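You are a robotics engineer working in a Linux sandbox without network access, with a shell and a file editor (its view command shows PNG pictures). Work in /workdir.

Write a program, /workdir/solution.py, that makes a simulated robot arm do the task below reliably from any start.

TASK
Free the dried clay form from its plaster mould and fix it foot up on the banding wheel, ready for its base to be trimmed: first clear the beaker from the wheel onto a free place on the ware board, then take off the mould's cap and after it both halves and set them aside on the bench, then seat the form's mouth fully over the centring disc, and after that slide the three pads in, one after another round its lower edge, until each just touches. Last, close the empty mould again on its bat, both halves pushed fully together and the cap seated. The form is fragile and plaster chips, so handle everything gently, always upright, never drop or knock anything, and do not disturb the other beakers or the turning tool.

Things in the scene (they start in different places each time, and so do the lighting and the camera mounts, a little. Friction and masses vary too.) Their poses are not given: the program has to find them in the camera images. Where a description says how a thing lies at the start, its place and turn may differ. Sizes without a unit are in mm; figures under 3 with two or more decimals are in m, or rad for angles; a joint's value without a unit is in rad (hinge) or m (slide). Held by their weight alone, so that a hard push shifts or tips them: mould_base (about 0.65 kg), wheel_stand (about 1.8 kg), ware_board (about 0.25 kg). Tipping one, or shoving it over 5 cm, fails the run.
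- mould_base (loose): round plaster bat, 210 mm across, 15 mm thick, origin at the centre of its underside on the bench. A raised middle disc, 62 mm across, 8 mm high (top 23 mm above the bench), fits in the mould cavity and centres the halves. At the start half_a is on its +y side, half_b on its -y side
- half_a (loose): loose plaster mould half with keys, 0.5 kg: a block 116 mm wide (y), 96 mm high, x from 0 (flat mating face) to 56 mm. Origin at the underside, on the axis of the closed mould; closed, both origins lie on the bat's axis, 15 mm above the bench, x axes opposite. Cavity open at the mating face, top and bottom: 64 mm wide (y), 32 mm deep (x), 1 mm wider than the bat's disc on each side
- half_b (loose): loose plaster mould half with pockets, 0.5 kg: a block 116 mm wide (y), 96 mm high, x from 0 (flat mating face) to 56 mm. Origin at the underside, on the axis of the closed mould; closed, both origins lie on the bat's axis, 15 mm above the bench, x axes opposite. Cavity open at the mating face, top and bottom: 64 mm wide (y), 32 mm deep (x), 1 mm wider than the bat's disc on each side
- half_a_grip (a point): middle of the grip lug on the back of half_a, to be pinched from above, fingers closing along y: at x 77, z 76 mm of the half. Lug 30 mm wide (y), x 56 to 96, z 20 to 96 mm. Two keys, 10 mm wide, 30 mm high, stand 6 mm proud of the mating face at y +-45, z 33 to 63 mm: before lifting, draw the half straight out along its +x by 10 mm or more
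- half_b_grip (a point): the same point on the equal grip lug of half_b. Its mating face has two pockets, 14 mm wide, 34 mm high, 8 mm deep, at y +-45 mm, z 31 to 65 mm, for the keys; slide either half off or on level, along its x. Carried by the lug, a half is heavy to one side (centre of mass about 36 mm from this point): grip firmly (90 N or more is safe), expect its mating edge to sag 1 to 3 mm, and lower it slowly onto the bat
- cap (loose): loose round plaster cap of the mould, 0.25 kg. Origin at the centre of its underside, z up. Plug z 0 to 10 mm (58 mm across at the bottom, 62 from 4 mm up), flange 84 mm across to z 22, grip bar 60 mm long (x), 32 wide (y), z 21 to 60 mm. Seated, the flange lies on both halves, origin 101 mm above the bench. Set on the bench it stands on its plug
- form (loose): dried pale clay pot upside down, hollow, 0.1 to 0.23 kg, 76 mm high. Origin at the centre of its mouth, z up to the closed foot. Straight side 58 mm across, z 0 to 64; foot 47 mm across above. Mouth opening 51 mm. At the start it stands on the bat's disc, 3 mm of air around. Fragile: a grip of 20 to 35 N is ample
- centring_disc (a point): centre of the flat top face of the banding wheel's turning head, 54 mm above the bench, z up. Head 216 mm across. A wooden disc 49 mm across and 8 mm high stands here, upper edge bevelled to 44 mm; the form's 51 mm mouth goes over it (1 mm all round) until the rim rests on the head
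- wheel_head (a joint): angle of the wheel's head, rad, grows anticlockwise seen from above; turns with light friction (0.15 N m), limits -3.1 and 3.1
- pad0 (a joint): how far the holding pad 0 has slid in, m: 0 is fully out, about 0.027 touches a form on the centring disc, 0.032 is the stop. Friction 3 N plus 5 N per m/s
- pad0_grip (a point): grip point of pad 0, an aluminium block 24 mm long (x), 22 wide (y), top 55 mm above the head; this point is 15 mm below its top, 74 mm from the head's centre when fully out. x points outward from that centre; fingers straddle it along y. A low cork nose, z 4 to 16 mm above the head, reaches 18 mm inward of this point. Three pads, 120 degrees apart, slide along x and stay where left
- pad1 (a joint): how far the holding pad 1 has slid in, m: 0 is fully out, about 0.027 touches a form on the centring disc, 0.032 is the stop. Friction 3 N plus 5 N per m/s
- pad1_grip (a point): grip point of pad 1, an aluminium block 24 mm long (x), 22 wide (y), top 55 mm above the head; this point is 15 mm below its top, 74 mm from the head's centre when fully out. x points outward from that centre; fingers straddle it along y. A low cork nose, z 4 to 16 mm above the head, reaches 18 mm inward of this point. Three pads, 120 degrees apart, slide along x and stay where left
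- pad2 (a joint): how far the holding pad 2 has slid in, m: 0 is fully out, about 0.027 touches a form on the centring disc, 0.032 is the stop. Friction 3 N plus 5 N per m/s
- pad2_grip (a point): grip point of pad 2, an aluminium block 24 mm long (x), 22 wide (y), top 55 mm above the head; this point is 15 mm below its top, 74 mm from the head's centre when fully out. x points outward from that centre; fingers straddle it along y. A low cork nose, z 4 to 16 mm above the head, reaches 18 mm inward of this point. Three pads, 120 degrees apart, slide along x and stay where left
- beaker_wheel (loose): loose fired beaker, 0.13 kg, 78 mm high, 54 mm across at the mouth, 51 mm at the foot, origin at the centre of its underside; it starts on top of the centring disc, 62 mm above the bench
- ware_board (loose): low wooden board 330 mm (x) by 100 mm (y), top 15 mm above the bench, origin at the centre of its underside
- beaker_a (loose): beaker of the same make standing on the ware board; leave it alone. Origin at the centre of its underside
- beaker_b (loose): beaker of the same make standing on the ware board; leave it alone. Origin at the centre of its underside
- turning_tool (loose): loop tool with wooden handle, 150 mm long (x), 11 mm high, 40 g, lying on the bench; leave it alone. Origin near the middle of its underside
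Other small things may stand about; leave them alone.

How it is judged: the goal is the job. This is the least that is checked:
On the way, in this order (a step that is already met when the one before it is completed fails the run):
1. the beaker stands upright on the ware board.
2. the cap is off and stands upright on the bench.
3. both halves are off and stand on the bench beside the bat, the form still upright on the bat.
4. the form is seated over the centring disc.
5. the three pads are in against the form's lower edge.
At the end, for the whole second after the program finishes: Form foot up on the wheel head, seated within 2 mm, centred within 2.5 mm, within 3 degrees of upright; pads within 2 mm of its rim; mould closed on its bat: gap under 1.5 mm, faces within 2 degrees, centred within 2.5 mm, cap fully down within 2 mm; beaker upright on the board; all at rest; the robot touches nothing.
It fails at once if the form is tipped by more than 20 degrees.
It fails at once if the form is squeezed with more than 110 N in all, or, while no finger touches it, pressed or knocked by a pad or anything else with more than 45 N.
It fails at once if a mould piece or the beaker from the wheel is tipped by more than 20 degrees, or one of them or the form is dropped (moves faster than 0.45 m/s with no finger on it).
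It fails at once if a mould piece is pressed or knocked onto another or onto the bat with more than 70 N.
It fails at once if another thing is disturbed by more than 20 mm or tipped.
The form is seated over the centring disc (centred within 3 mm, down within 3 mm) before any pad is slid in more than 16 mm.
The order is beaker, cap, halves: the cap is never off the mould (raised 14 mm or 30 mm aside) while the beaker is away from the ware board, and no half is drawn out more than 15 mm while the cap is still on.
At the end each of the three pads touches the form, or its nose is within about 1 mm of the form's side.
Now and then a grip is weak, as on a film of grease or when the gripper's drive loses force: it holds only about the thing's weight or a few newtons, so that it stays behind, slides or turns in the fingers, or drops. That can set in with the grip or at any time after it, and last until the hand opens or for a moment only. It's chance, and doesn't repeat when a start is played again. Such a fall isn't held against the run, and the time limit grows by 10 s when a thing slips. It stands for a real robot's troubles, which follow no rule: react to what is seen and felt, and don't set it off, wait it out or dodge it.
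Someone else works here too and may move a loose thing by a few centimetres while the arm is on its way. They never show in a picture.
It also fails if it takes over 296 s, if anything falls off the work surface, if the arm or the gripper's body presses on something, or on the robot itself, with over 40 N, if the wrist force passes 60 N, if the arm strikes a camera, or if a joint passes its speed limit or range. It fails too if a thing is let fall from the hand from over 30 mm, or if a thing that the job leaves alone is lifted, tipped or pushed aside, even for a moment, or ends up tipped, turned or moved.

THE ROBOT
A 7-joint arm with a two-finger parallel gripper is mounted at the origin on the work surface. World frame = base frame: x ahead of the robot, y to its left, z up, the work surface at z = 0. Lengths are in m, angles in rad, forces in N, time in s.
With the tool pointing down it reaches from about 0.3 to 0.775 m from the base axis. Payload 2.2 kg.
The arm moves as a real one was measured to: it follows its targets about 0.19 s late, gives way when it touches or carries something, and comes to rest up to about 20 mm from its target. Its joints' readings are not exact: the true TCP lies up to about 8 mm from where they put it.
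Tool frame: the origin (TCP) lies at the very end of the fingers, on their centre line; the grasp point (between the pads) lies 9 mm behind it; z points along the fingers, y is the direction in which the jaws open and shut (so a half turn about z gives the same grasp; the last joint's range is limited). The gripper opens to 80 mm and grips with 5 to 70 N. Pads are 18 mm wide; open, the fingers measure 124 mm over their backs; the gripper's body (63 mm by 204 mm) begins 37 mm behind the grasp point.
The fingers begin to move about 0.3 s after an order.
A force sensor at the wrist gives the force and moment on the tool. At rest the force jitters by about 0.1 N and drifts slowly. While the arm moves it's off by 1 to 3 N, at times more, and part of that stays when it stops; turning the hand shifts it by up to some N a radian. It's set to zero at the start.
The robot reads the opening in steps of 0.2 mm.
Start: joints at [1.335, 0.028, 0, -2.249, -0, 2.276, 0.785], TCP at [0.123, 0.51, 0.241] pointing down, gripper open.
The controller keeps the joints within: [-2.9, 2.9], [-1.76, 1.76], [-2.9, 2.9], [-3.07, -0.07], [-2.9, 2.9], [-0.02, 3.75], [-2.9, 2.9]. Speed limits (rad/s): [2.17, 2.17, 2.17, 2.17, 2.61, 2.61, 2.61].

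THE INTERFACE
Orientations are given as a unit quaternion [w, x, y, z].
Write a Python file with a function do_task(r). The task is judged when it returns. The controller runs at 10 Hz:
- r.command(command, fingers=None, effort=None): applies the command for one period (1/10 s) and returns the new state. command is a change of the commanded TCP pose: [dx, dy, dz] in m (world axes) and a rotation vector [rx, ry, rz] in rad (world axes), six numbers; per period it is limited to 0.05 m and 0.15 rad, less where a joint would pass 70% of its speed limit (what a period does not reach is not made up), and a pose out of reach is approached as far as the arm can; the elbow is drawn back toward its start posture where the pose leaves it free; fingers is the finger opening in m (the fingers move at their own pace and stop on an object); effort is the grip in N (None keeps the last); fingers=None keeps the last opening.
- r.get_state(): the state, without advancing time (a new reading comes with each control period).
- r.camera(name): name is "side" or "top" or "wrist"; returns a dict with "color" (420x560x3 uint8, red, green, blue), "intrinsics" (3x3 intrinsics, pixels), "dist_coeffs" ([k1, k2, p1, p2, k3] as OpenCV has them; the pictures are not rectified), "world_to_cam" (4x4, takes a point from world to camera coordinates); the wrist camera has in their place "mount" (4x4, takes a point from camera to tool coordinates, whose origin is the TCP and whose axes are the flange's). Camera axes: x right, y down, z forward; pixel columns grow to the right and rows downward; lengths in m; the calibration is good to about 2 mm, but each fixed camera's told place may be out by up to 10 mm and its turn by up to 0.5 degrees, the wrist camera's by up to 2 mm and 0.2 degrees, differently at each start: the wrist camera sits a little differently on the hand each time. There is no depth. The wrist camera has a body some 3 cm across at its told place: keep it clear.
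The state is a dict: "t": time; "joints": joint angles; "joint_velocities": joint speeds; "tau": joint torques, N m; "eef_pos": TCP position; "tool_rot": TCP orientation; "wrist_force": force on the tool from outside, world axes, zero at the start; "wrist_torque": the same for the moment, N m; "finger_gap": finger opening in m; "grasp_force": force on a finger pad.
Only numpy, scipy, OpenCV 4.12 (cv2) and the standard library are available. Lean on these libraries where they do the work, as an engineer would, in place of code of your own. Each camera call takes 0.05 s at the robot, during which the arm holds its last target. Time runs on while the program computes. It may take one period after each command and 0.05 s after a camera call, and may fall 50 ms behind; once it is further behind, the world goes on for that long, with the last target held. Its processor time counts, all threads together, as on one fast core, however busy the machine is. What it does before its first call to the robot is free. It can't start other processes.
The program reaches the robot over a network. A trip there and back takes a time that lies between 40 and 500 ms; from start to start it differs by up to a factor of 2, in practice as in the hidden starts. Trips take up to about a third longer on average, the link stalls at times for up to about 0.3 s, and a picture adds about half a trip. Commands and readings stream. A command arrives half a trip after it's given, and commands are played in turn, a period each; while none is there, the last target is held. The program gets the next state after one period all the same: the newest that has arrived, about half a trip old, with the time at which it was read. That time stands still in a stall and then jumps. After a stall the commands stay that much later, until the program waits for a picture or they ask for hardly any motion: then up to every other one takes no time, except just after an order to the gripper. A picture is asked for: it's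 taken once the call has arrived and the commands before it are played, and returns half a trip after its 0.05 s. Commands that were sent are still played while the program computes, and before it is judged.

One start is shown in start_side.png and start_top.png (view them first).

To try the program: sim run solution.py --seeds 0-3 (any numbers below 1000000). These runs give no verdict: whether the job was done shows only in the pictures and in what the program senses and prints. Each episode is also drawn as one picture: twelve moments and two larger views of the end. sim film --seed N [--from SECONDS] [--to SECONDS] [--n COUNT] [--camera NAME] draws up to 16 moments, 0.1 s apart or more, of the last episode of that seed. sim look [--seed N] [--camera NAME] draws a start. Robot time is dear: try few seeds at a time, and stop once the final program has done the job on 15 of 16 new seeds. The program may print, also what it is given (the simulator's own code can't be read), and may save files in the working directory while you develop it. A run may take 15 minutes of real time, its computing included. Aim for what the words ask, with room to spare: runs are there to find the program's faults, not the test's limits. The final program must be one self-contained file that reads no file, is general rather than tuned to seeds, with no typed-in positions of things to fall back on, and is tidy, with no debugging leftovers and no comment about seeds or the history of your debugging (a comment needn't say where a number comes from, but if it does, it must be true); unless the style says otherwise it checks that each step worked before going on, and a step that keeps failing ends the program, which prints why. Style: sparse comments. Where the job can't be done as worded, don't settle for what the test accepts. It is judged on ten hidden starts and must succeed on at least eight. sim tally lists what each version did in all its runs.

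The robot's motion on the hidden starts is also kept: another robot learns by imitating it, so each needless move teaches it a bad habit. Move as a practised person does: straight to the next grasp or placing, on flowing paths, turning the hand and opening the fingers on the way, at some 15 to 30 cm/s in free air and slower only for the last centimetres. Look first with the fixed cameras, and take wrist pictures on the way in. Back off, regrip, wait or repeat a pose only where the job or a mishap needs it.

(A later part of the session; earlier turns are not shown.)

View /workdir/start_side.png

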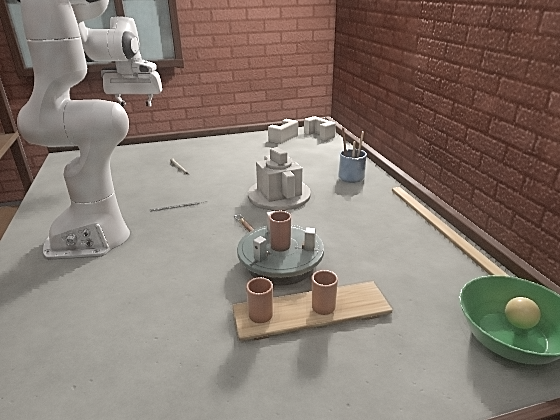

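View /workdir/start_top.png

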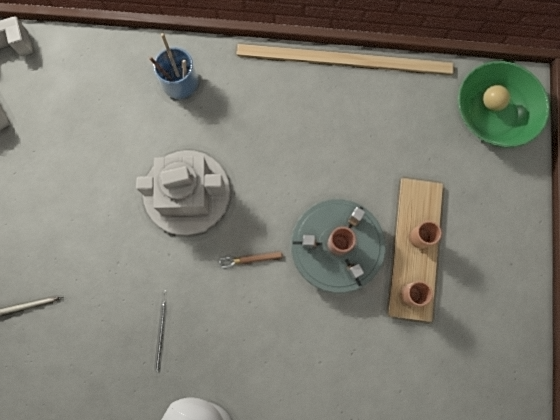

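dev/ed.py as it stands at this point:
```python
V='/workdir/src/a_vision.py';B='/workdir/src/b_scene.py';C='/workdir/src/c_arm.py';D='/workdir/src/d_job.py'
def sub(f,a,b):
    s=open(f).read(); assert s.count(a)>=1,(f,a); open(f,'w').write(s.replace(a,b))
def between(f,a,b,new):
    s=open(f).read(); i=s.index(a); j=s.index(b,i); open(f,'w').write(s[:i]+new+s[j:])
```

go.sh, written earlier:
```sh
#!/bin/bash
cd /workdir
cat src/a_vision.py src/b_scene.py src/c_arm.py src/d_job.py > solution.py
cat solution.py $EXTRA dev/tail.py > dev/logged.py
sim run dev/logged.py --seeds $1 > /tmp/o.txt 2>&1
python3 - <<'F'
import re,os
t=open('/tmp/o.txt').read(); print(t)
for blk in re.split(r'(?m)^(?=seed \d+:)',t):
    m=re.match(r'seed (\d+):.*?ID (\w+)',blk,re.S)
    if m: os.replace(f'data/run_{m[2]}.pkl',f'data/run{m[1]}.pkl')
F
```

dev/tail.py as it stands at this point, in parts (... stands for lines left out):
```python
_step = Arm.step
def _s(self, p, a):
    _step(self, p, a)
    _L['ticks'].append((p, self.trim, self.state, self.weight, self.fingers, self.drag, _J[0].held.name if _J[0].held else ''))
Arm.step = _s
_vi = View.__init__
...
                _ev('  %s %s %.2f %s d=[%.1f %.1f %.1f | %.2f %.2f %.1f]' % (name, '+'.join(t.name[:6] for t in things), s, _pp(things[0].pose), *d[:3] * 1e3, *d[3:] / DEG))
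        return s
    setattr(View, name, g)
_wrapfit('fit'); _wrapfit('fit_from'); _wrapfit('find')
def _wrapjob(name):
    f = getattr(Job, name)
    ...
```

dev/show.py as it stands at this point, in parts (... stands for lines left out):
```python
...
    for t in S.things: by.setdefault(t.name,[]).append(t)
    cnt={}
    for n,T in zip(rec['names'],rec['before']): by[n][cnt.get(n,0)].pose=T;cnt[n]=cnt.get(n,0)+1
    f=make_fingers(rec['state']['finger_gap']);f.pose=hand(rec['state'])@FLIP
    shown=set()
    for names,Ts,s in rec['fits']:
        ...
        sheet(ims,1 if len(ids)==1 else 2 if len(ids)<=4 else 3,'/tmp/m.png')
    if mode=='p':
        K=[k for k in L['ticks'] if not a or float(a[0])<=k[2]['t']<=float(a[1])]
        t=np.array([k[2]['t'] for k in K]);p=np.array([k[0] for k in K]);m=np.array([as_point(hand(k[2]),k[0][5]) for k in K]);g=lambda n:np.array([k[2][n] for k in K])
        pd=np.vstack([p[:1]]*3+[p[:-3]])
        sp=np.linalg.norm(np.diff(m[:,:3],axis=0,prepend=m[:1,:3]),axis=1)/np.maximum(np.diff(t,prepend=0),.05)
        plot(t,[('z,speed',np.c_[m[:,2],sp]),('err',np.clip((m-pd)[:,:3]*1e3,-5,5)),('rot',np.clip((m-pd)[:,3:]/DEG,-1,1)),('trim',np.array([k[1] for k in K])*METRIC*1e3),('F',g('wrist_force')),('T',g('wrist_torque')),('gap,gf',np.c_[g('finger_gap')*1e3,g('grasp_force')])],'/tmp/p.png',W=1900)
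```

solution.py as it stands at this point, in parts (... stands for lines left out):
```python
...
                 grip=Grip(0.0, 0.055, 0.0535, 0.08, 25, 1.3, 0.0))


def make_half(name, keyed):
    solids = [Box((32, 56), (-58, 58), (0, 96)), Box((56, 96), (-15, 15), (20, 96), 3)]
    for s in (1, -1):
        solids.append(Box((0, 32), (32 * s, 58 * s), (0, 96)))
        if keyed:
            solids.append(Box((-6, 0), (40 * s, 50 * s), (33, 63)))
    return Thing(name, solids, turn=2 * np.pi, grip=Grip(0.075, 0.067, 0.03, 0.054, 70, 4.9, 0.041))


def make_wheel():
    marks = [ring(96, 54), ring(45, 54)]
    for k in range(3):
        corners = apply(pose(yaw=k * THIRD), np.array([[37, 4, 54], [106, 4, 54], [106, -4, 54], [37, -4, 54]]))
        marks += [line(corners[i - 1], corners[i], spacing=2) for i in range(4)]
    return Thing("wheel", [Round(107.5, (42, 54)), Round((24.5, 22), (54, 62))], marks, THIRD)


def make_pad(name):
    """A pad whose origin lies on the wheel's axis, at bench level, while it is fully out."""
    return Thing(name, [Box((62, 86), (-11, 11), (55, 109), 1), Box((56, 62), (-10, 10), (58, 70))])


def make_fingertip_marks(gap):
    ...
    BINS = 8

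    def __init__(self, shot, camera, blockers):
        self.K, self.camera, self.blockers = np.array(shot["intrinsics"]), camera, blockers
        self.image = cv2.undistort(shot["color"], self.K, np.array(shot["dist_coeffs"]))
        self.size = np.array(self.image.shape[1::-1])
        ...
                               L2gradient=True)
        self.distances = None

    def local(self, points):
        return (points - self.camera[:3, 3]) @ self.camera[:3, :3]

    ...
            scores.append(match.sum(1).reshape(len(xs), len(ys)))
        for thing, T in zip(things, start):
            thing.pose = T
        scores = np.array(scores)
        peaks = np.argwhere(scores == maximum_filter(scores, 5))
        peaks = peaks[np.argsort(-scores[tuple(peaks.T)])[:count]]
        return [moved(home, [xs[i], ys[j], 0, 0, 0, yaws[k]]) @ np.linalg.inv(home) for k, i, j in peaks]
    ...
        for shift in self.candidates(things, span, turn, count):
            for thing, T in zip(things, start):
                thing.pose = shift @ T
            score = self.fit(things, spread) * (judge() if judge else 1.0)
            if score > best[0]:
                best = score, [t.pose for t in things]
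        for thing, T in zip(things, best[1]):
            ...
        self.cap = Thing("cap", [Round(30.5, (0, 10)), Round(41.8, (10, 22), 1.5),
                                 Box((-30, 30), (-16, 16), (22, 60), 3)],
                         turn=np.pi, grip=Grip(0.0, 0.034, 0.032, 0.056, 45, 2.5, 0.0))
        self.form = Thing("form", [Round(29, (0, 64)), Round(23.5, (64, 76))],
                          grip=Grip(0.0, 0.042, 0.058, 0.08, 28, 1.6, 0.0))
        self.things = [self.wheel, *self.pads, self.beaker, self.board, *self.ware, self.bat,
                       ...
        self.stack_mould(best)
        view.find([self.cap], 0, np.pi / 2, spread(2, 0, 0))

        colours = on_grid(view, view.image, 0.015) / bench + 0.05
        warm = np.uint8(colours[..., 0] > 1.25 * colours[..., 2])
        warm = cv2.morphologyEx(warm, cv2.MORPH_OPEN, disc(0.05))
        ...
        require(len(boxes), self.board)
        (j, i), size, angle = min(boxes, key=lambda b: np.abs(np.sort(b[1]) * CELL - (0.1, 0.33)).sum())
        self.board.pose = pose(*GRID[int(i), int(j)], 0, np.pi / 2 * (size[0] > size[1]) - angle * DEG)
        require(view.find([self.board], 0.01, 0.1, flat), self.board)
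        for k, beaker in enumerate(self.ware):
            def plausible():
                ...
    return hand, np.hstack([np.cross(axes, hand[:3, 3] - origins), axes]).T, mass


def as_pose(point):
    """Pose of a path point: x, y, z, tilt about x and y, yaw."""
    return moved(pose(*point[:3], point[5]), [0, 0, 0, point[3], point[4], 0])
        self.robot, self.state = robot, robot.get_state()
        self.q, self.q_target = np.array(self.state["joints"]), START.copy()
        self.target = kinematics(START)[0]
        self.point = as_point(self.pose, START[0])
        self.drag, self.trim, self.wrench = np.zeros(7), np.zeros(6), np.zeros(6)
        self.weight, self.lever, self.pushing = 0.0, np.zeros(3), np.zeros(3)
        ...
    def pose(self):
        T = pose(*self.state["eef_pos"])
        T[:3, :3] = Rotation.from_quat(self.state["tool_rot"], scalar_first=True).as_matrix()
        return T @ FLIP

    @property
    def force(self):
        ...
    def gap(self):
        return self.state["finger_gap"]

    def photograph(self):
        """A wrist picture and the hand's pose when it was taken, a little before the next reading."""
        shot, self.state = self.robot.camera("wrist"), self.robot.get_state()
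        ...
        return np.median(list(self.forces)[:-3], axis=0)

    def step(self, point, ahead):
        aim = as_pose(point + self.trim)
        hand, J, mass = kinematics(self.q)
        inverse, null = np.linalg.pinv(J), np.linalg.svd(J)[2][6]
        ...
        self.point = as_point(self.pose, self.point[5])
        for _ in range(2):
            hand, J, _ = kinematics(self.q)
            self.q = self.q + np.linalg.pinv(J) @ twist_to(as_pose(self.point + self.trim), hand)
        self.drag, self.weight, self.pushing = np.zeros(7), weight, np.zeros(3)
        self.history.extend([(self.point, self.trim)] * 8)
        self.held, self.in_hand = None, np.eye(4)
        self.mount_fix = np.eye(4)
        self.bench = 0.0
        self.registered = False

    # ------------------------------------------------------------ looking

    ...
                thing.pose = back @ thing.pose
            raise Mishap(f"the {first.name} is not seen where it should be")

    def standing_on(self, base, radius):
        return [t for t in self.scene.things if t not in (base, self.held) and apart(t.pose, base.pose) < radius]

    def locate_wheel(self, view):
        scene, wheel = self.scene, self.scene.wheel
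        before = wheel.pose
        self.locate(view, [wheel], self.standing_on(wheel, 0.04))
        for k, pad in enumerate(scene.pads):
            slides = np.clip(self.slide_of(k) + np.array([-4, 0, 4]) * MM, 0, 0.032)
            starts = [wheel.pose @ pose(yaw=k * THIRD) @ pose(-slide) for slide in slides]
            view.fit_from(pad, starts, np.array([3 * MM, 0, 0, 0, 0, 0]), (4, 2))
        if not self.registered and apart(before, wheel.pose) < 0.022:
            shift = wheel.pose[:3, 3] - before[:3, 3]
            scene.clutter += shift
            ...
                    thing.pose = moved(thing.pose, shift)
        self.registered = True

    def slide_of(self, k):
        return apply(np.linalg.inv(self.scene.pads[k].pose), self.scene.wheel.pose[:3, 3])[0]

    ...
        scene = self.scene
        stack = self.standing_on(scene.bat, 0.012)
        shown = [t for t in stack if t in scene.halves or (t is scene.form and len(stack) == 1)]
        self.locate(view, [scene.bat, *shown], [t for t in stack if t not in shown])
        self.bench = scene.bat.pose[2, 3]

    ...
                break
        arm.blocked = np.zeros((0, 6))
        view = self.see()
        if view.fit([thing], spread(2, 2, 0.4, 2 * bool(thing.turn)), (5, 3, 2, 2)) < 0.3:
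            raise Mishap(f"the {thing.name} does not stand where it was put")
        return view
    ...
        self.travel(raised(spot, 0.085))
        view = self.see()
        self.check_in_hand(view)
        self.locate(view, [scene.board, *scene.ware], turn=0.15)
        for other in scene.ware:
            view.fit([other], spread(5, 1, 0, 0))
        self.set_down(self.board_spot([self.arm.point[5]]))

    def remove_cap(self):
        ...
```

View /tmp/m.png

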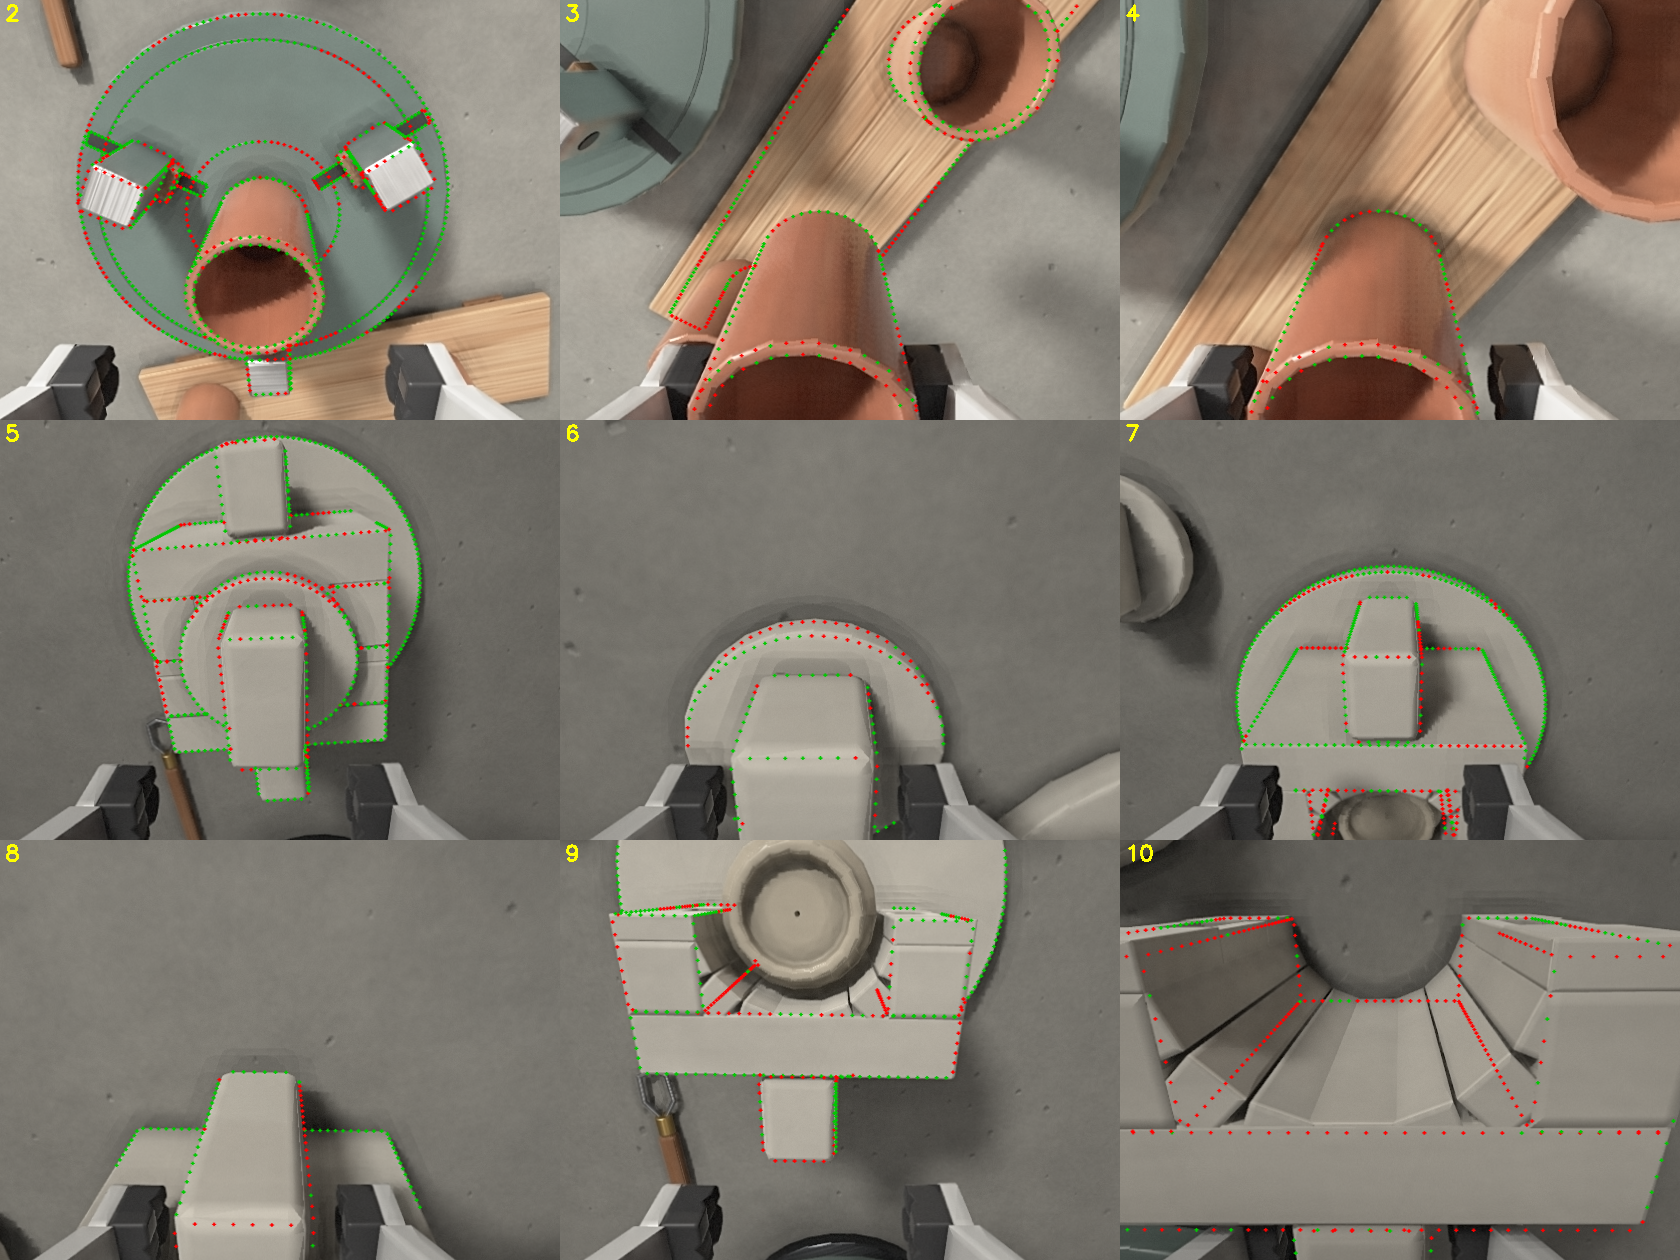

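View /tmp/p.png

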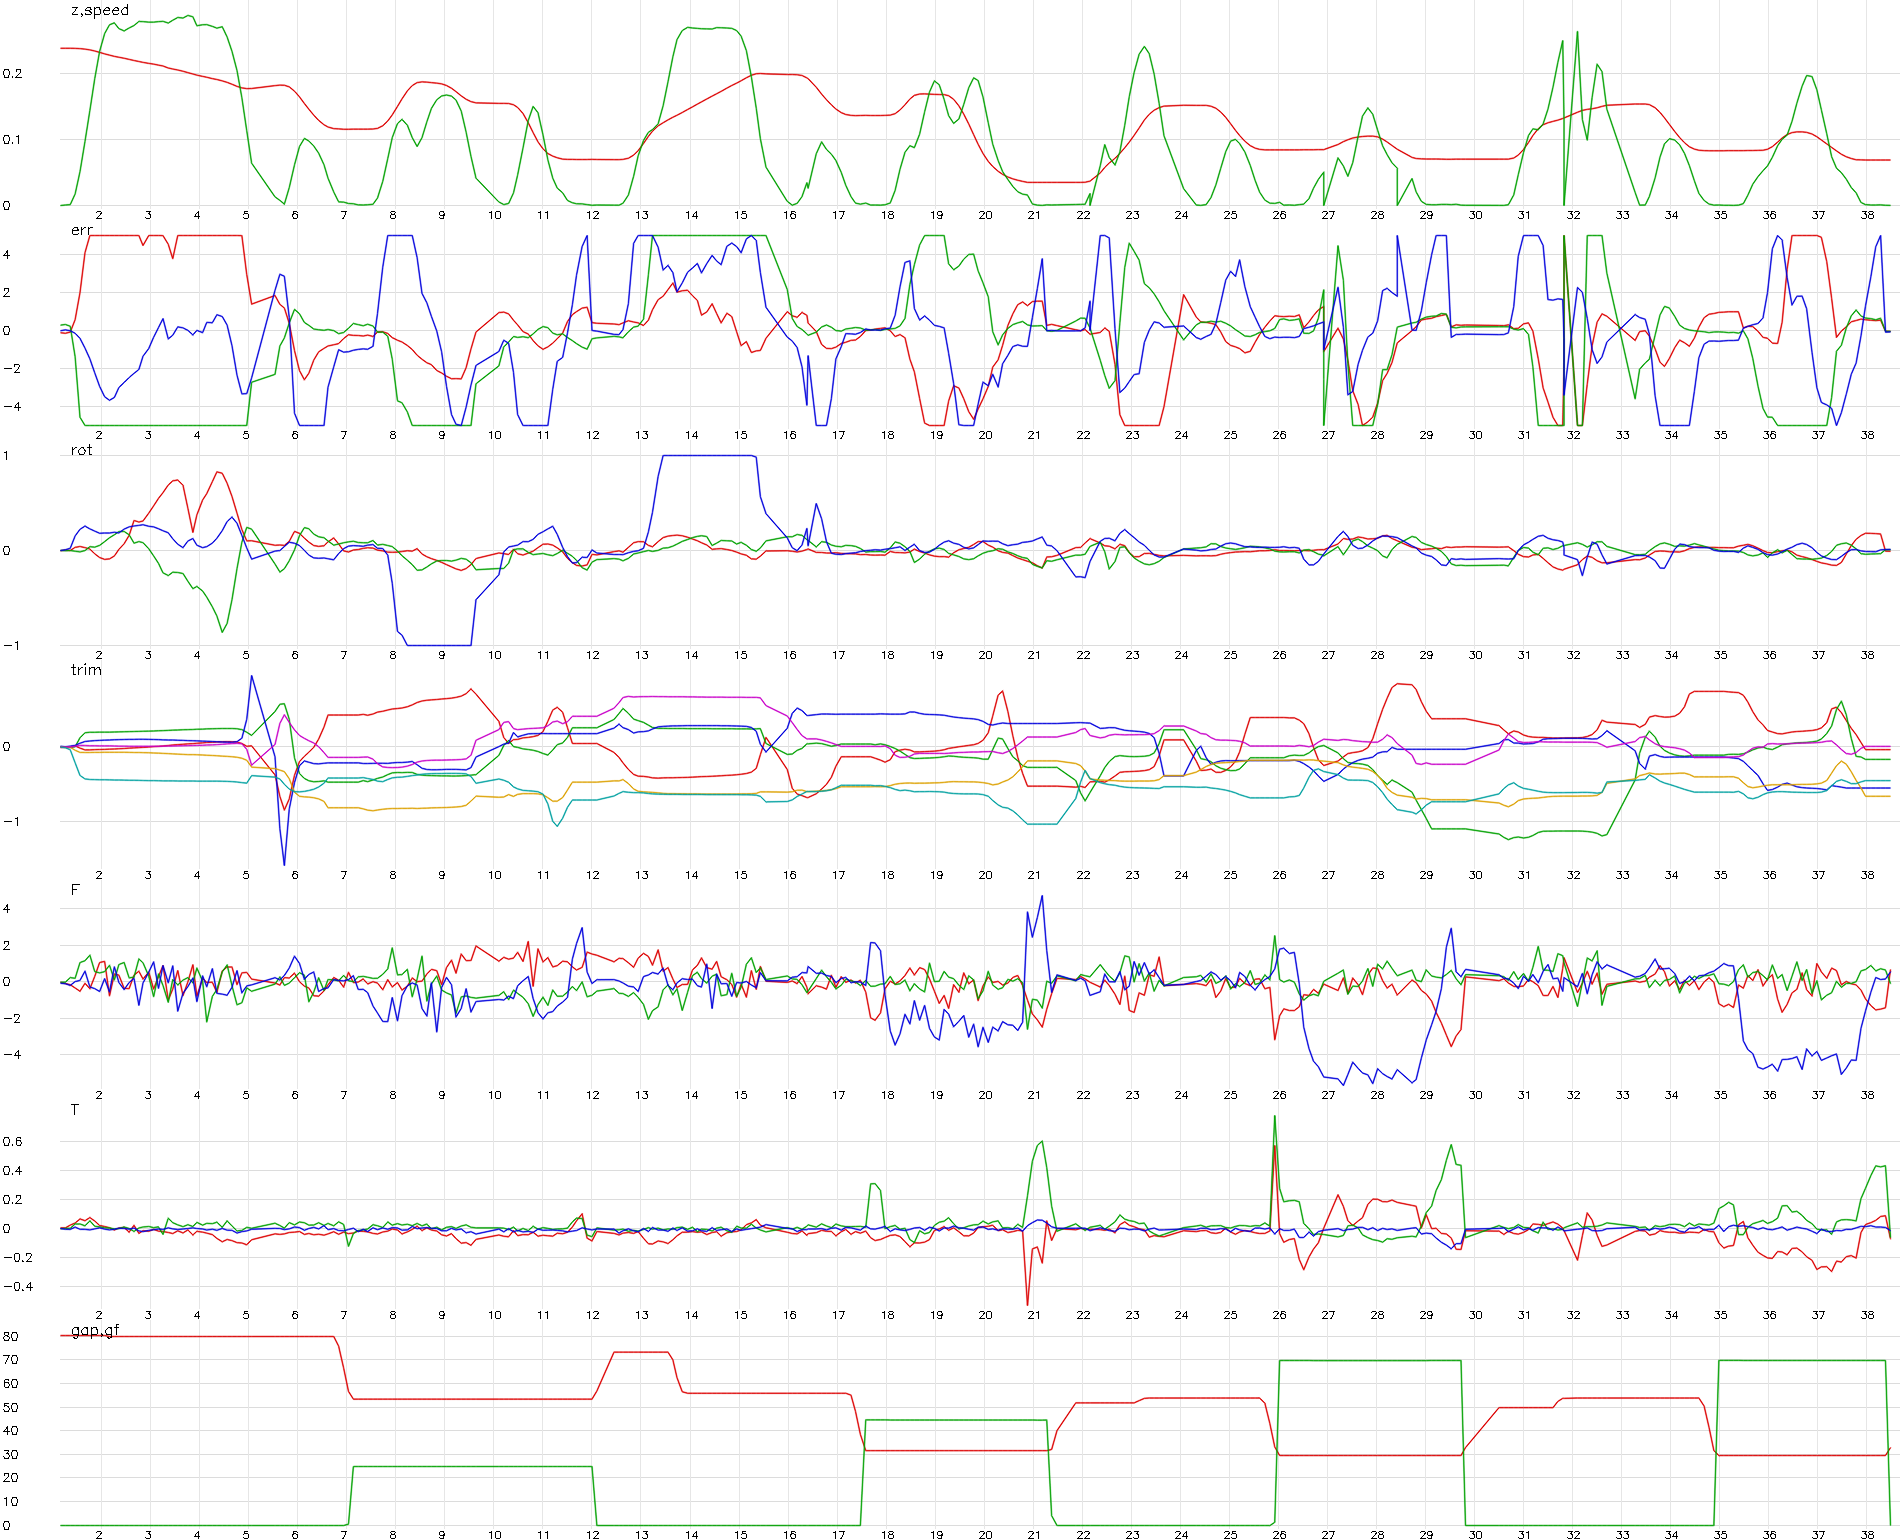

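```bash
cd /workdir/dev; cat > /tmp/o.py <<'E'
import sys; sys.path.insert(0,'/workdir/dev')
from show import *
def ortho(v,T,z,R=70,c=(0,0),n=900):
    g=np.linspace(-R,R,n);Y,X=np.meshgrid(g,g)
    px=v.pixels(apply(T,np.stack([X+c[0],Y+c[1],X*0+z],-1)*MM)).astype(np.float32)
    im=cv2.remap(v.image[...,::-1],px,None,cv2.INTER_CUBIC)
    im=cv2.convertScaleAbs(im,alpha=1.6,beta=-70)
    for a in range(-200,200,10):
        for b in range(-200,200,10):
            cv2.circle(im,(int((b-c[1]+R)/2/R*(n-1)),int((a-c[0]+R)/2/R*(n-1))),2 if a*b else 3,(0,0,255),-1)
    return im
if __name__=='__main__':
    L=load(0)
    S,v,_=rebuild(L['views'][9]);a=ortho(v,S.halves[1].pose,96,70,(35,0))
    S,v,_=rebuild(L['views'][10]);h=S.halves[1]
    h2=Thing('x',[Box((32,56),(-58,58),(0,96))],[line((8,s*32,96),(8,s*58,96)) for s in (1,-1)]+[line((0,s*32,96),(0,s*58,96)) for s in (1,-1)]);h2.pose=h.pose;v.blockers=[]
    print(v.fit([h2],spread(2,2,.4,1),(12,8,5,3,2)),twist_to(h2.pose,h.pose)*1e3)
    b=ortho(v,h2.pose,96,70,(35,0))
    cv2.imwrite('/tmp/m.png',np.hstack([a,b]))
    cv2.imwrite('/tmp/m2.png',np.hstack([cv2.resize(rebuild(L['views'][i])[1].image[...,::-1][y:y+300,x:x+300],None,fx=3,fy=3,interpolation=cv2.INTER_CUBIC) for i,x,y in ((9,90,0),(6,100,120))]))
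E
python3 /tmp/o.py
```

View /tmp/m.png

View /tmp/m2.png

```text
0.4028258626303794 [ 1.85 -2.23 -3.23 -6.22 -3.56 10.99]
```

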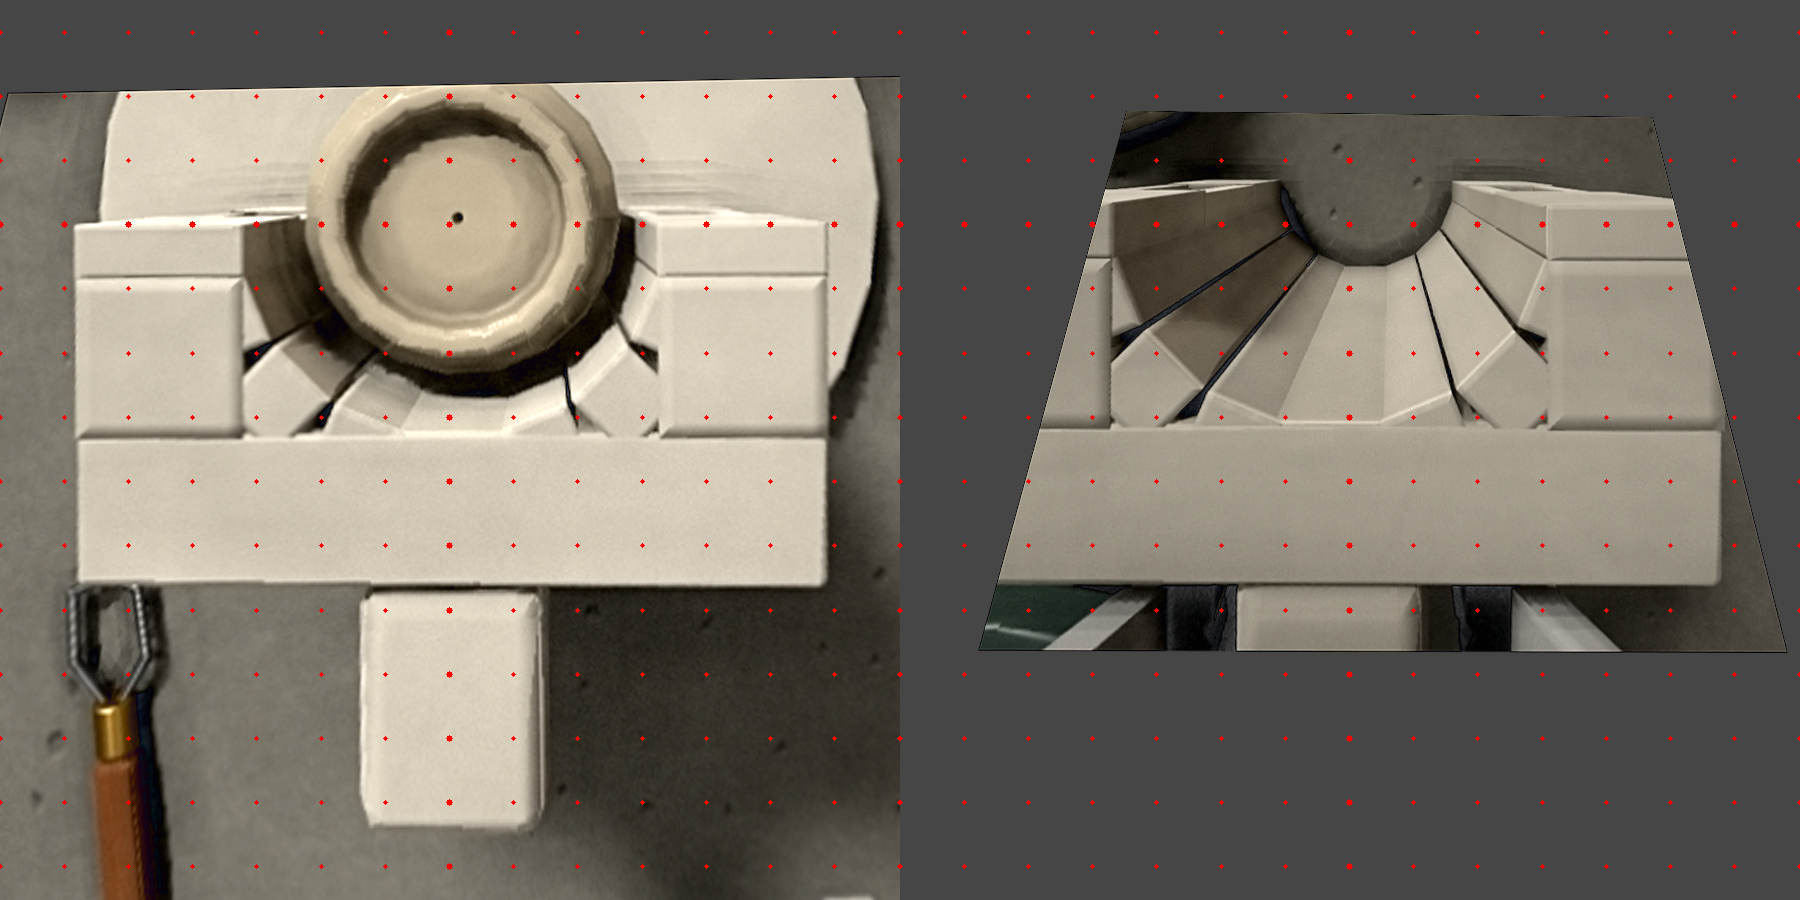

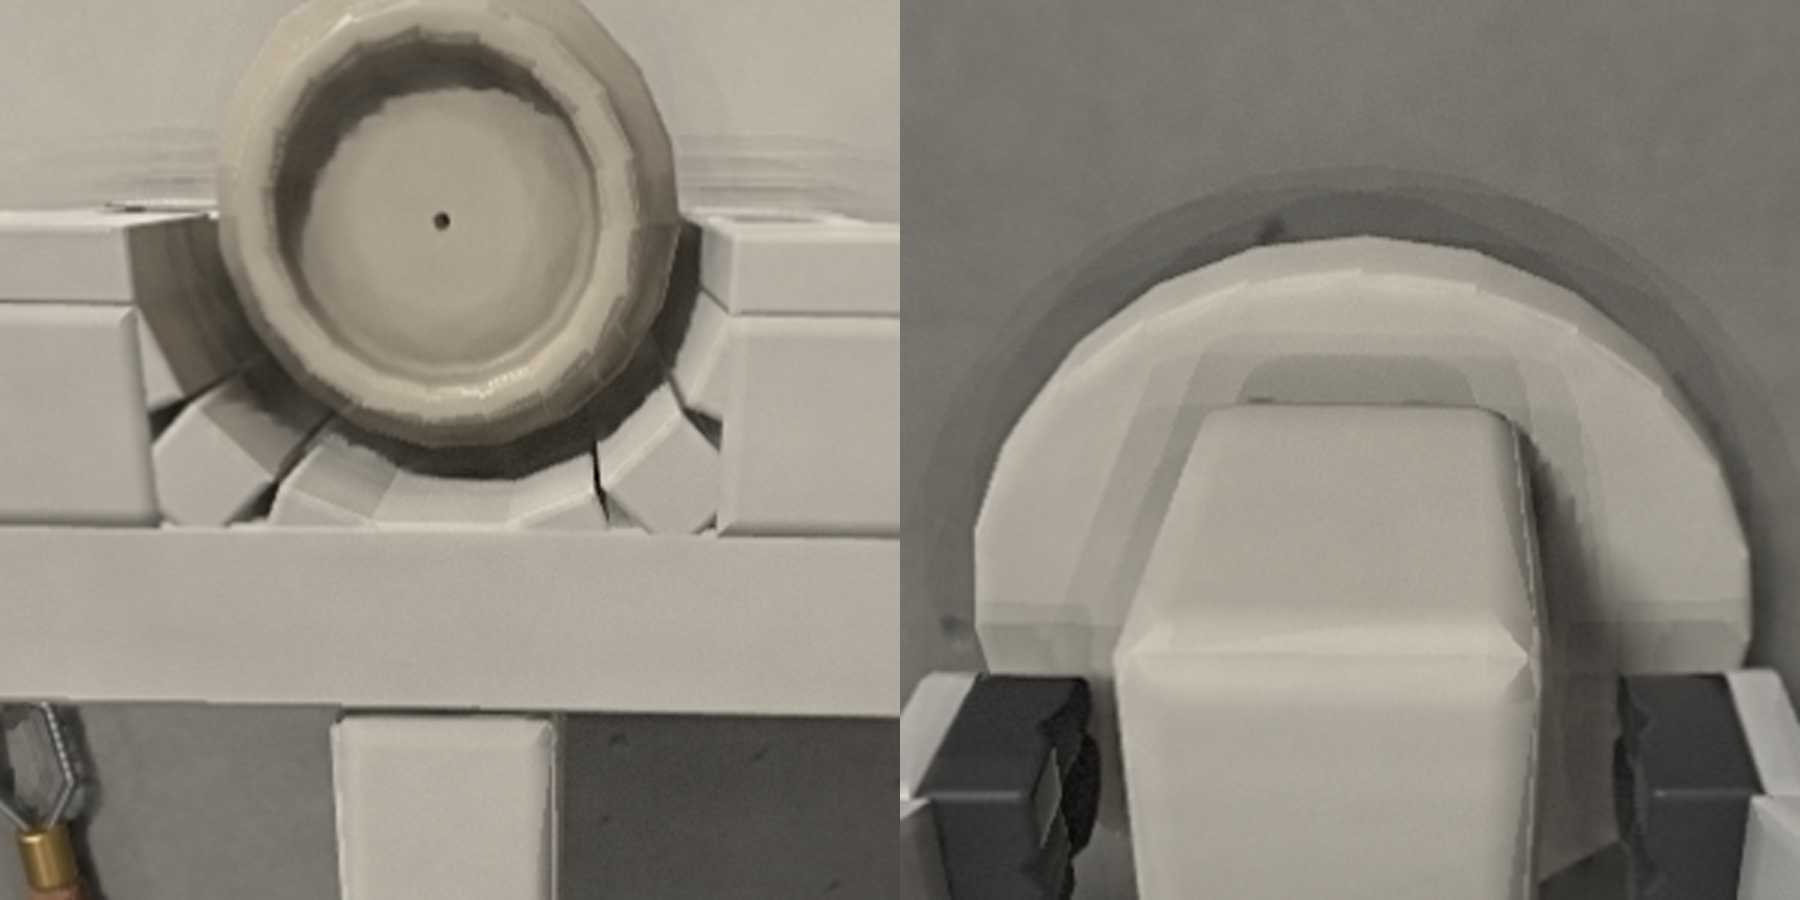

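```bash
cd /workdir; python3 - <<'E'
import sys; sys.path.insert(0,'dev')
from ed import *
between(V,"def make_half","def make_wheel",'''def make_half(name, keyed):
    solids, marks = [Box((33, 56), (-58, 58), (0, 96)), Box((56, 95.5), (-14.8, 14.8), (20, 96), 3)], []
    for s in (1, -1):
        solids.append(Box((0, 33), (32.3 * s, 58 * s), (0, 96)))
        if keyed:
            solids.append(Box((-6, 0), (40 * s, 50 * s), (33, 63)))
        else:
            marks.append(line((8, 33 * s, 96), (8, 58 * s, 96)))
    for solid in solids:
        x, y, z = solid.edges[:, :3].T / MM
        solid.edges = solid.edges[(abs(y) > 34) | (x < 2) | (x > 40) | (z > 95)]
    angles = np.radians(np.arange(-78.75, 80, 22.5))
    corners = 32.6 * np.column_stack([np.cos(angles), np.sin(angles), 0 * angles])
    for a, b in zip(corners, corners[1:]):
        marks.append(line(a, b, -unit(a + b), -UP))
    for corner in corners[1:-1]:
        marks.append(line(corner, corner + 95 * UP, -unit(corner), -unit(corner), spacing=7))
    return Thing(name, solids, marks, 2 * np.pi, Grip(0.075, 0.067, 0.03, 0.054, 70, 4.9, 0.041))


''')
sub(V,"        self.K, self.camera, self.blockers = np.array(shot[\"intrinsics\"]), camera, blockers","        self.shot, self.camera, self.blockers = shot, camera, blockers\n        self.K = np.array(shot[\"intrinsics\"])")
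sub(V,"    def local(self, points):",'''    def wood_only(self):
        """The same view with bare wood white and all else black, which leaves out the grain."""
        red, green, blue = cv2.split(cv2.GaussianBlur(self.shot["color"], (0, 0), 1.0).astype(np.float32))
        wood = np.uint8((red > 1.3 * blue + 4) & (red - green < 1.6 * (green - blue)) & (red > green)) * 255
        wood = cv2.GaussianBlur(cv2.medianBlur(wood, 5), (0, 0), 1.0)
        return View({**self.shot, "color": cv2.merge([wood] * 3)}, self.camera, self.blockers)

    def local(self, points):''')
sub(V,"        scores = np.array(scores)\n","        scores = np.array(scores) - 2 * np.hypot(xs[:, None], ys) / (np.max(span) + MM)\n")
sub(V,"score = self.fit(things, spread) * (judge() if judge else 1.0)","score = self.fit(things, spread) * (judge() if judge else 1.0)\n            score -= 0.02 * apart(things[0].pose, start[0]) / (np.max(span) + 0.01)")
between(B,"        colours = on_grid(view, view.image, 0.015)","        boxes =",'''        wood = view.wood_only()
        warm = cv2.morphologyEx(np.uint8(on_grid(wood, wood.image, 0.015)[..., 0] > 127), cv2.MORPH_CLOSE, disc(0.09))
        warm = cv2.morphologyEx(warm, cv2.MORPH_OPEN, disc(0.05))
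''')
sub(B,"view.find([self.board], 0.01, 0.1, flat)","wood.find([self.board], 0.04, 0.2, flat)")
sub(B,"Round(23.5, (64, 76))],","Round((29, 23.5), (64, 72)), Round(23.5, (72, 76))],")
# orientation correction
sub(C,"        self.point = as_point(self.pose, START[0])","        self.misread = np.zeros(3)  # turn from the read to the true hand, in axes that swing with the arm\n        self.point = as_point(self.pose, START[0])")
sub(C,"        return T @ FLIP\n","        return self.corrected(T @ FLIP)\n")
sub(C,"    def photograph(self):",'''    def corrected(self, T, sign=1):
        return moved(T, np.r_[0, 0, 0, sign * swing(T) @ self.misread])

    def recalibrate(self, turn):
        """Accept that the hand is turned by this much (world axes) from where it was thought to be."""
        self.misread = self.misread + turn @ swing(self.pose)
        self.point = self.point + np.r_[0, 0, 0, turn]
        self.history.extend([(self.point, self.trim)] * 8)

    def photograph(self):''')
sub(C,"aim = as_pose(point + self.trim)","aim = self.corrected(as_pose(point + self.trim), -1)")
sub(C,"twist_to(as_pose(self.point + self.trim), hand)","twist_to(self.corrected(as_pose(self.point + self.trim), -1), hand)")
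sub(C,"def as_pose(point):",'''def swing(T):
    return pose(yaw=np.arctan2(T[1, 3], T[0, 3]))[:3, :3]


def as_pose(point):''')
sub(D,"        self.registered = False\n","        self.visited, self.sightings = [], 0\n")
sub(D,"    def standing_on(self",'''    def locate_base(self, view, things, riders):
        """Find the wheel or the bat and learn from it how the hand's reading is turned."""
        base, scene = things[0], self.scene
        before = base.pose
        self.locate(view, things, riders)
        self.sightings += 1
        turn = np.cross(base.pose[:3, 2], UP) / min(self.sightings + 0.5, 4)
        shift, yaw = base.pose[:3, 3] - before[:3, 3], wrap(yaw_of(before) - yaw_of(base.pose))
        if base not in self.visited:
            self.visited.append(base)
            if np.linalg.norm(shift) < 0.022 and abs(yaw) < 5 * DEG:
                turn[2] = yaw / len(self.visited)
                scene.clutter += shift
                for thing in scene.things:
                    if all(apart(thing.pose, seen.pose) > 0.1 for seen in self.visited):
                        thing.pose = moved(thing.pose, shift)
        self.arm.recalibrate(turn)
        fix = moved(self.seen_from, np.r_[0, 0, 0, turn]) @ np.linalg.inv(self.seen_from)
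        view.camera, self.seen_from = fix @ view.camera, fix @ self.seen_from
        for thing in {view.blockers[0], *things, *riders, self.held} - {None}:
            thing.pose = fix @ thing.pose

    def standing_on(self''')
between(D,"        if not self.registered","    def slide_of","\n")
sub(D,"        before = wheel.pose\n        self.locate(view, [wheel]","        self.locate_base(view, [wheel]")
sub(D,"self.locate(view, [scene.bat, *shown]","self.locate_base(view, [scene.bat, *shown]")
sub(D,'''        self.locate(view, [scene.board, *scene.ware], turn=0.15)
        for other in scene.ware:
            view.fit([other], spread(5, 1, 0, 0))
''','''        self.locate(view.wood_only(), [scene.board], scene.ware, turn=0.15)
        for other in scene.ware:
            before = other.pose
            if view.find([other], 0.015, 0, spread(5, 1, 0, 0)) < 0.5:
                other.pose = before
''')
sub(D,'''        if view.fit([thing], spread(2, 2, 0.4, 2 * bool(thing.turn)), (5, 3, 2, 2)) < 0.3:''','''        starts = [thing.pose @ pose(x * MM) for x in (-1.5, 0, 1.5)]
        if view.fit_from(thing, starts, spread(2, 1, 0.4, 2 * bool(thing.turn))) < 0.1:''')
sub('dev/tail.py',"    j = _J[0]\n","    j = _J[0]\n    if shot['color'][..., 0].tobytes() == shot['color'][..., 2].tobytes(): self.rec = _L['views'][-1]; return\n")
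sub('dev/tail.py',"_wrapfit('fit');","_rc = Arm.recalibrate\ndef _r(self, t): _rc(self, t); _ev('  misread %s' % np.round(self.misread / DEG, 2))\nArm.recalibrate = _r\n_wrapfit('fit');")
sub('dev/tail.py',"_L['ticks'].append((p, self.trim, self.state, self.weight, self.fingers, self.drag, _J[0].held.name if _J[0].held else ''))","_L['ticks'].append((p, self.trim, self.state, self.weight, self.fingers, self.drag, _J[0].held.name if _J[0].held else '', self.pose))")
sub('dev/show.py',"as_point(hand(k[2]),k[0][5])","as_point(k[7],k[0][5])")
sub('dev/show.py',"f.pose=hand(rec['state'])@FLIP","f.pose=rec['camera']@np.linalg.inv(rec['shot']['mount']) if 'mount' in rec['shot'] else pose(9)")
sub('dev/show.py',"pd=np.vstack([p[:1]]*3+[p[:-3]])","pd=np.array([np.interp(np.arange(len(p))-2.5,np.arange(len(p)),c) for c in p.T]).T")
E
dev/go.sh 0; python3 dev/show.py 0 ev 1 999
```

```text
seed 0: ran (85.19 s, 1.95 s of it while the program computed)
  peaks (forces smoothed over 0.04 s; joint_speed as a share of its limit): {'wrist_N': 8.6, 'joint_speed': 0.46}
  printed:
    54.1 pad 0 True 0.0007123203355481082
    59.1 pad 2 True 0.00023125235538490487
    64.0 pad 1 True -0.0003742690619722072
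    75.9 half False -0.008306770674757186
    83.7 Stopped: the bat is not seen where it should be
    ID 1bd090
seed 0 drawn, picture: /workdir/pics/film_30_0.png
1 run

5.3 VIEW 2 v=[  3.   2.   9.   1. -11.   2.]
5.3   find wheel 0.48 [480.6 -284.5 1.2 | -0.26 0.11 20.1] d=[-3.8 -6.2 1.2 | -0.26 0.12 2.3]
5.3   misread [ 0.19  0.02 -2.25]
5.3   find beaker 0.79 [481.1 -282.6 61.7 | -0.03 0.02 76.5] d=[0.5 0.6 -1.4 | -0.03 0.02 0.0]
7.2 pick -> [-0.2 0.0 -54.2 | 0.00 0.00 0.0] gap 53.5
9.8 VIEW 3 v=[ 5.  0.  1. -1.  2. -0.]
9.8   fit_from beaker 0.56 [460.6 -461.5 101.1 | 0.14 -0.50 34.3] d=[0.7 0.5 0.3 | 0.19 -0.29 0.0]
9.8 check_in_hand -> [0.7 0.0 -53.9 | -0.00 -0.35 -0.0] gap 53.5
9.8   find ware b 0.71 [500.1 -462.0 7.0 | -0.03 -0.01 -2.2] d=[0.6 1.2 5.9 | -0.03 -0.01 0.5]
9.8   find beaker 0.53 [568.9 -465.8 21.9 | -0.03 -0.01 -2.2] d=[0.8 3.5 -0.1 | -0.00 -0.00 0.0]
9.8   find beaker 0.92 [389.4 -473.3 22.0 | -0.03 -0.01 -2.2] d=[6.5 -15.4 -0.0 | -0.00 -0.00 -0.0]
12.1 touch_down -> -6.0 mm
12.9 VIEW 4 v=[ 0.  2. -1.  4.  1.  1.]
12.9   fit_from beaker 0.60 [480.1 -462.1 16.0 | -0.11 0.00 34.3] d=[-0.7 -0.0 -0.1 | -0.11 0.00 0.0]
16.3 VIEW 5 v=[ 3. -5. -1. -4. -1. -9.]
16.3   find bat+half a+half b 0.50 [546.4 44.0 2.3 | -0.19 -0.18 75.4] d=[2.8 0.6 1.1 | -0.19 -0.18 -0.1]
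16.3   misread [ 0.27  0.09 -2.19]
16.3   find cap 0.55 [545.6 44.7 102.5 | -0.11 -0.12 72.7] d=[0.4 -0.4 -0.8 | -0.00 -0.01 -0.3]
18.2 pick -> [0.1 0.0 -33.7 | 0.00 0.00 0.0] gap 31.7
21.4 touch_down -> -1.3 mm
22.1 VIEW 6 v=[ -0.   2.   0.   6.   1. -14.]
22.1   fit_from cap 0.47 [427.6 204.4 1.1 | -0.05 -0.09 73.4] d=[0.6 1.6 0.1 | -0.05 -0.08 0.6]
24.5 VIEW 7 v=[ 2.  0. -1.  0.  1. -1.]
24.5   find bat+half a+half b 0.62 [545.9 45.5 3.2 | 0.12 -0.26 75.4] d=[-0.3 1.3 0.9 | 0.12 -0.26 -0.0]
24.5   misread [ 0.25  0.17 -2.19]
24.5   find half a 0.64 [545.6 45.5 18.3 | 0.07 -0.18 75.4] d=[-0.1 0.0 0.1 | -0.01 0.00 -0.1]
26.5 pick -> [-75.6 0.0 -66.9 | 0.00 0.00 0.0] gap 29.7
29.4 touch_down -> 1.2 mm
30.6 VIEW 8 v=[ 0. -2. -0. -0.  1. -4.]
30.6   fit_from half a 0.78 [584.4 168.6 4.4 | -0.17 -0.13 75.1] d=[0.4 1.3 0.1 | -0.17 -0.13 -0.3]
33.3 VIEW 9 v=[-0. -0. -0.  0.  1.  8.]
33.3   find bat+half b 0.63 [545.5 45.4 1.8 | -0.13 0.20 75.2] d=[-0.2 -0.0 -1.4 | -0.13 0.20 -0.2]
33.3   misread [ 0.29  0.12 -2.19]
33.3   find half b 0.67 [545.9 45.5 17.3 | -0.14 0.19 -104.8] d=[0.3 -0.0 0.4 | -0.04 0.04 -0.0]
35.3 pick -> [74.7 0.0 -66.4 | 0.00 0.00 -180.0] gap 29.7
38.2 touch_down -> 1.3 mm
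38.9 VIEW 10 v=[-2. -0. -1. -1.  5.  2.]
38.9   fit_from half b 0.64 [630.3 -97.1 3.3 | -0.32 -0.14 -104.5] d=[0.4 1.4 -0.1 | -0.32 -0.14 0.3]
41.3 VIEW 11 v=[ 0. -1.  0. -0. -1. -8.]
41.3   find bat+form 0.72 [545.9 46.1 2.2 | -0.30 -0.13 75.2] d=[0.3 0.6 0.3 | -0.30 -0.13 0.0]
41.3   misread [ 0.36  0.14 -2.19]
41.3   find form 0.57 [545.9 46.5 25.5 | -0.13 -0.27 75.2] d=[0.2 0.1 0.2 | -0.00 -0.03 0.0]
43.1 pick -> [0.0 0.0 -41.6 | 0.00 0.00 0.0] gap 57.5
46.4 VIEW 12 v=[ 4.  3.  0.  7. -1. -0.]
46.4   fit_from form 0.57 [481.6 -284.4 135.0 | -0.26 0.17 17.9] d=[0.7 0.4 0.5 | -0.09 0.26 -0.0]
46.4 check_in_hand -> [0.8 0.1 -41.0 | -0.01 0.28 0.0] gap 57.5
46.4   find wheel 0.54 [480.1 -281.9 0.2 | 0.03 0.04 17.6] d=[-0.5 1.9 -0.9 | 0.03 0.04 -0.3]
46.4   misread [ 0.36  0.13 -2.19]
47.9 VIEW 13 v=[ 2.  1.  2.  1. -5.  2.]
47.9   fit_from form 0.62 [479.0 -281.7 71.9 | -0.06 0.23 17.8] d=[0.0 -0.0 0.4 | -0.06 0.18 -0.0]
47.9 check_in_hand -> [0.8 0.1 -40.7 | -0.00 0.47 -0.0] gap 57.5
47.9   find wheel 0.52 [481.0 -281.2 1.2 | 0.07 -0.12 17.8] d=[0.9 0.6 1.0 | 0.07 -0.12 0.2]
47.9   misread [ 0.33  0.15 -2.19]
49.1 touch_down -> 2.6 mm
49.8 VIEW 14 v=[ 2. -2.  6. -3. -9.  0.]
49.8   fit_from form 0.58 [481.7 -281.4 57.6 | -0.10 0.16 18.0] d=[0.4 -0.1 -0.2 | -0.10 0.16 0.0]
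54.1 PRINT pad 0 True 0.0007123203355481082
59.1 PRINT pad 2 True 0.00023125235538490487
64.0 PRINT pad 1 True -0.0003742690619722072
67.6 VIEW 15 v=[ 2.  1.  0.  5.  9. -9.]
67.6   find half a 0.68 [584.2 167.6 3.1 | -0.38 -0.13 74.8] d=[-0.2 -1.0 -1.4 | -0.38 -0.13 -0.3]
69.6 pick -> [-75.4 0.0 -67.2 | 0.00 0.00 0.0] gap 29.7
71.3 VIEW 16 v=[ 1.  0.  2.  0. -6.  3.]
71.3   fit_from half a 0.78 [556.5 85.1 37.8 | -0.34 0.10 74.7] d=[0.2 0.5 0.0 | -0.30 0.06 -0.0]
71.3 check_in_hand -> [-74.9 -0.0 -67.1 | -0.02 0.30 -0.0] gap 29.7
71.3   find bat 0.70 [545.6 46.2 4.2 | 0.03 0.05 75.2] d=[-0.2 -0.1 2.0 | 0.03 0.05 0.0]
71.3   misread [ 0.32  0.14 -2.19]
72.9 touch_down -> -1.5 mm
73.1 VIEW 17 v=[ 1.  1.  1. -0. -2.  3.]
73.1   fit_from half a 0.74 [549.5 61.1 17.7 | -0.30 0.08 74.8] d=[-0.2 -0.6 0.3 | -0.32 0.08 0.0]
73.1 check_in_hand -> [-75.5 -0.0 -66.9 | -0.03 0.63 -0.0] gap 29.7
73.1   find bat 0.66 [545.8 46.5 3.4 | 0.06 -0.00 75.2] d=[0.2 0.3 -0.8 | 0.06 -0.00 0.0]
73.1   misread [ 0.31  0.14 -2.19]
75.9 PRINT half False -0.008306770674757186
76.8 VIEW 18 v=[-0.  0. -1.  0.  1.  1.]
76.8   fit_from half a 0.71 [543.3 40.6 18.7 | -0.11 -0.07 74.5] d=[-0.4 1.9 0.2 | -0.11 -0.07 -0.4]
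79.7 VIEW 19 v=[-2. -6.  0. -0. -1. -1.]
79.7   find half b 0.65 [628.9 -98.6 2.7 | -0.41 0.08 -104.7] d=[-1.3 -1.5 -0.6 | -0.41 0.08 -0.2]
81.6 pick -> [74.9 0.0 -67.3 | 0.00 0.00 -180.0] gap 29.7
83.7 VIEW 20 v=[ 1. -0.  1. -1. -6. -2.]
83.7   fit_from half b 0.23 [533.9 4.5 45.4 | -2.25 0.59 -105.5] d=[-1.1 -3.4 -0.3 | -2.22 0.61 -0.0]
83.7 check_in_hand -> [71.4 0.1 -67.5 | -0.01 2.30 180.0] gap 29.7
83.7   find bat+half a 0.18 [598.8 -1.0 4.4 | 0.02 0.01 72.5] d=[53.0 -47.4 1.0 | 0.02 0.01 -2.8]
83.7 PRINT Stopped: the bat is not seen where it should be
```

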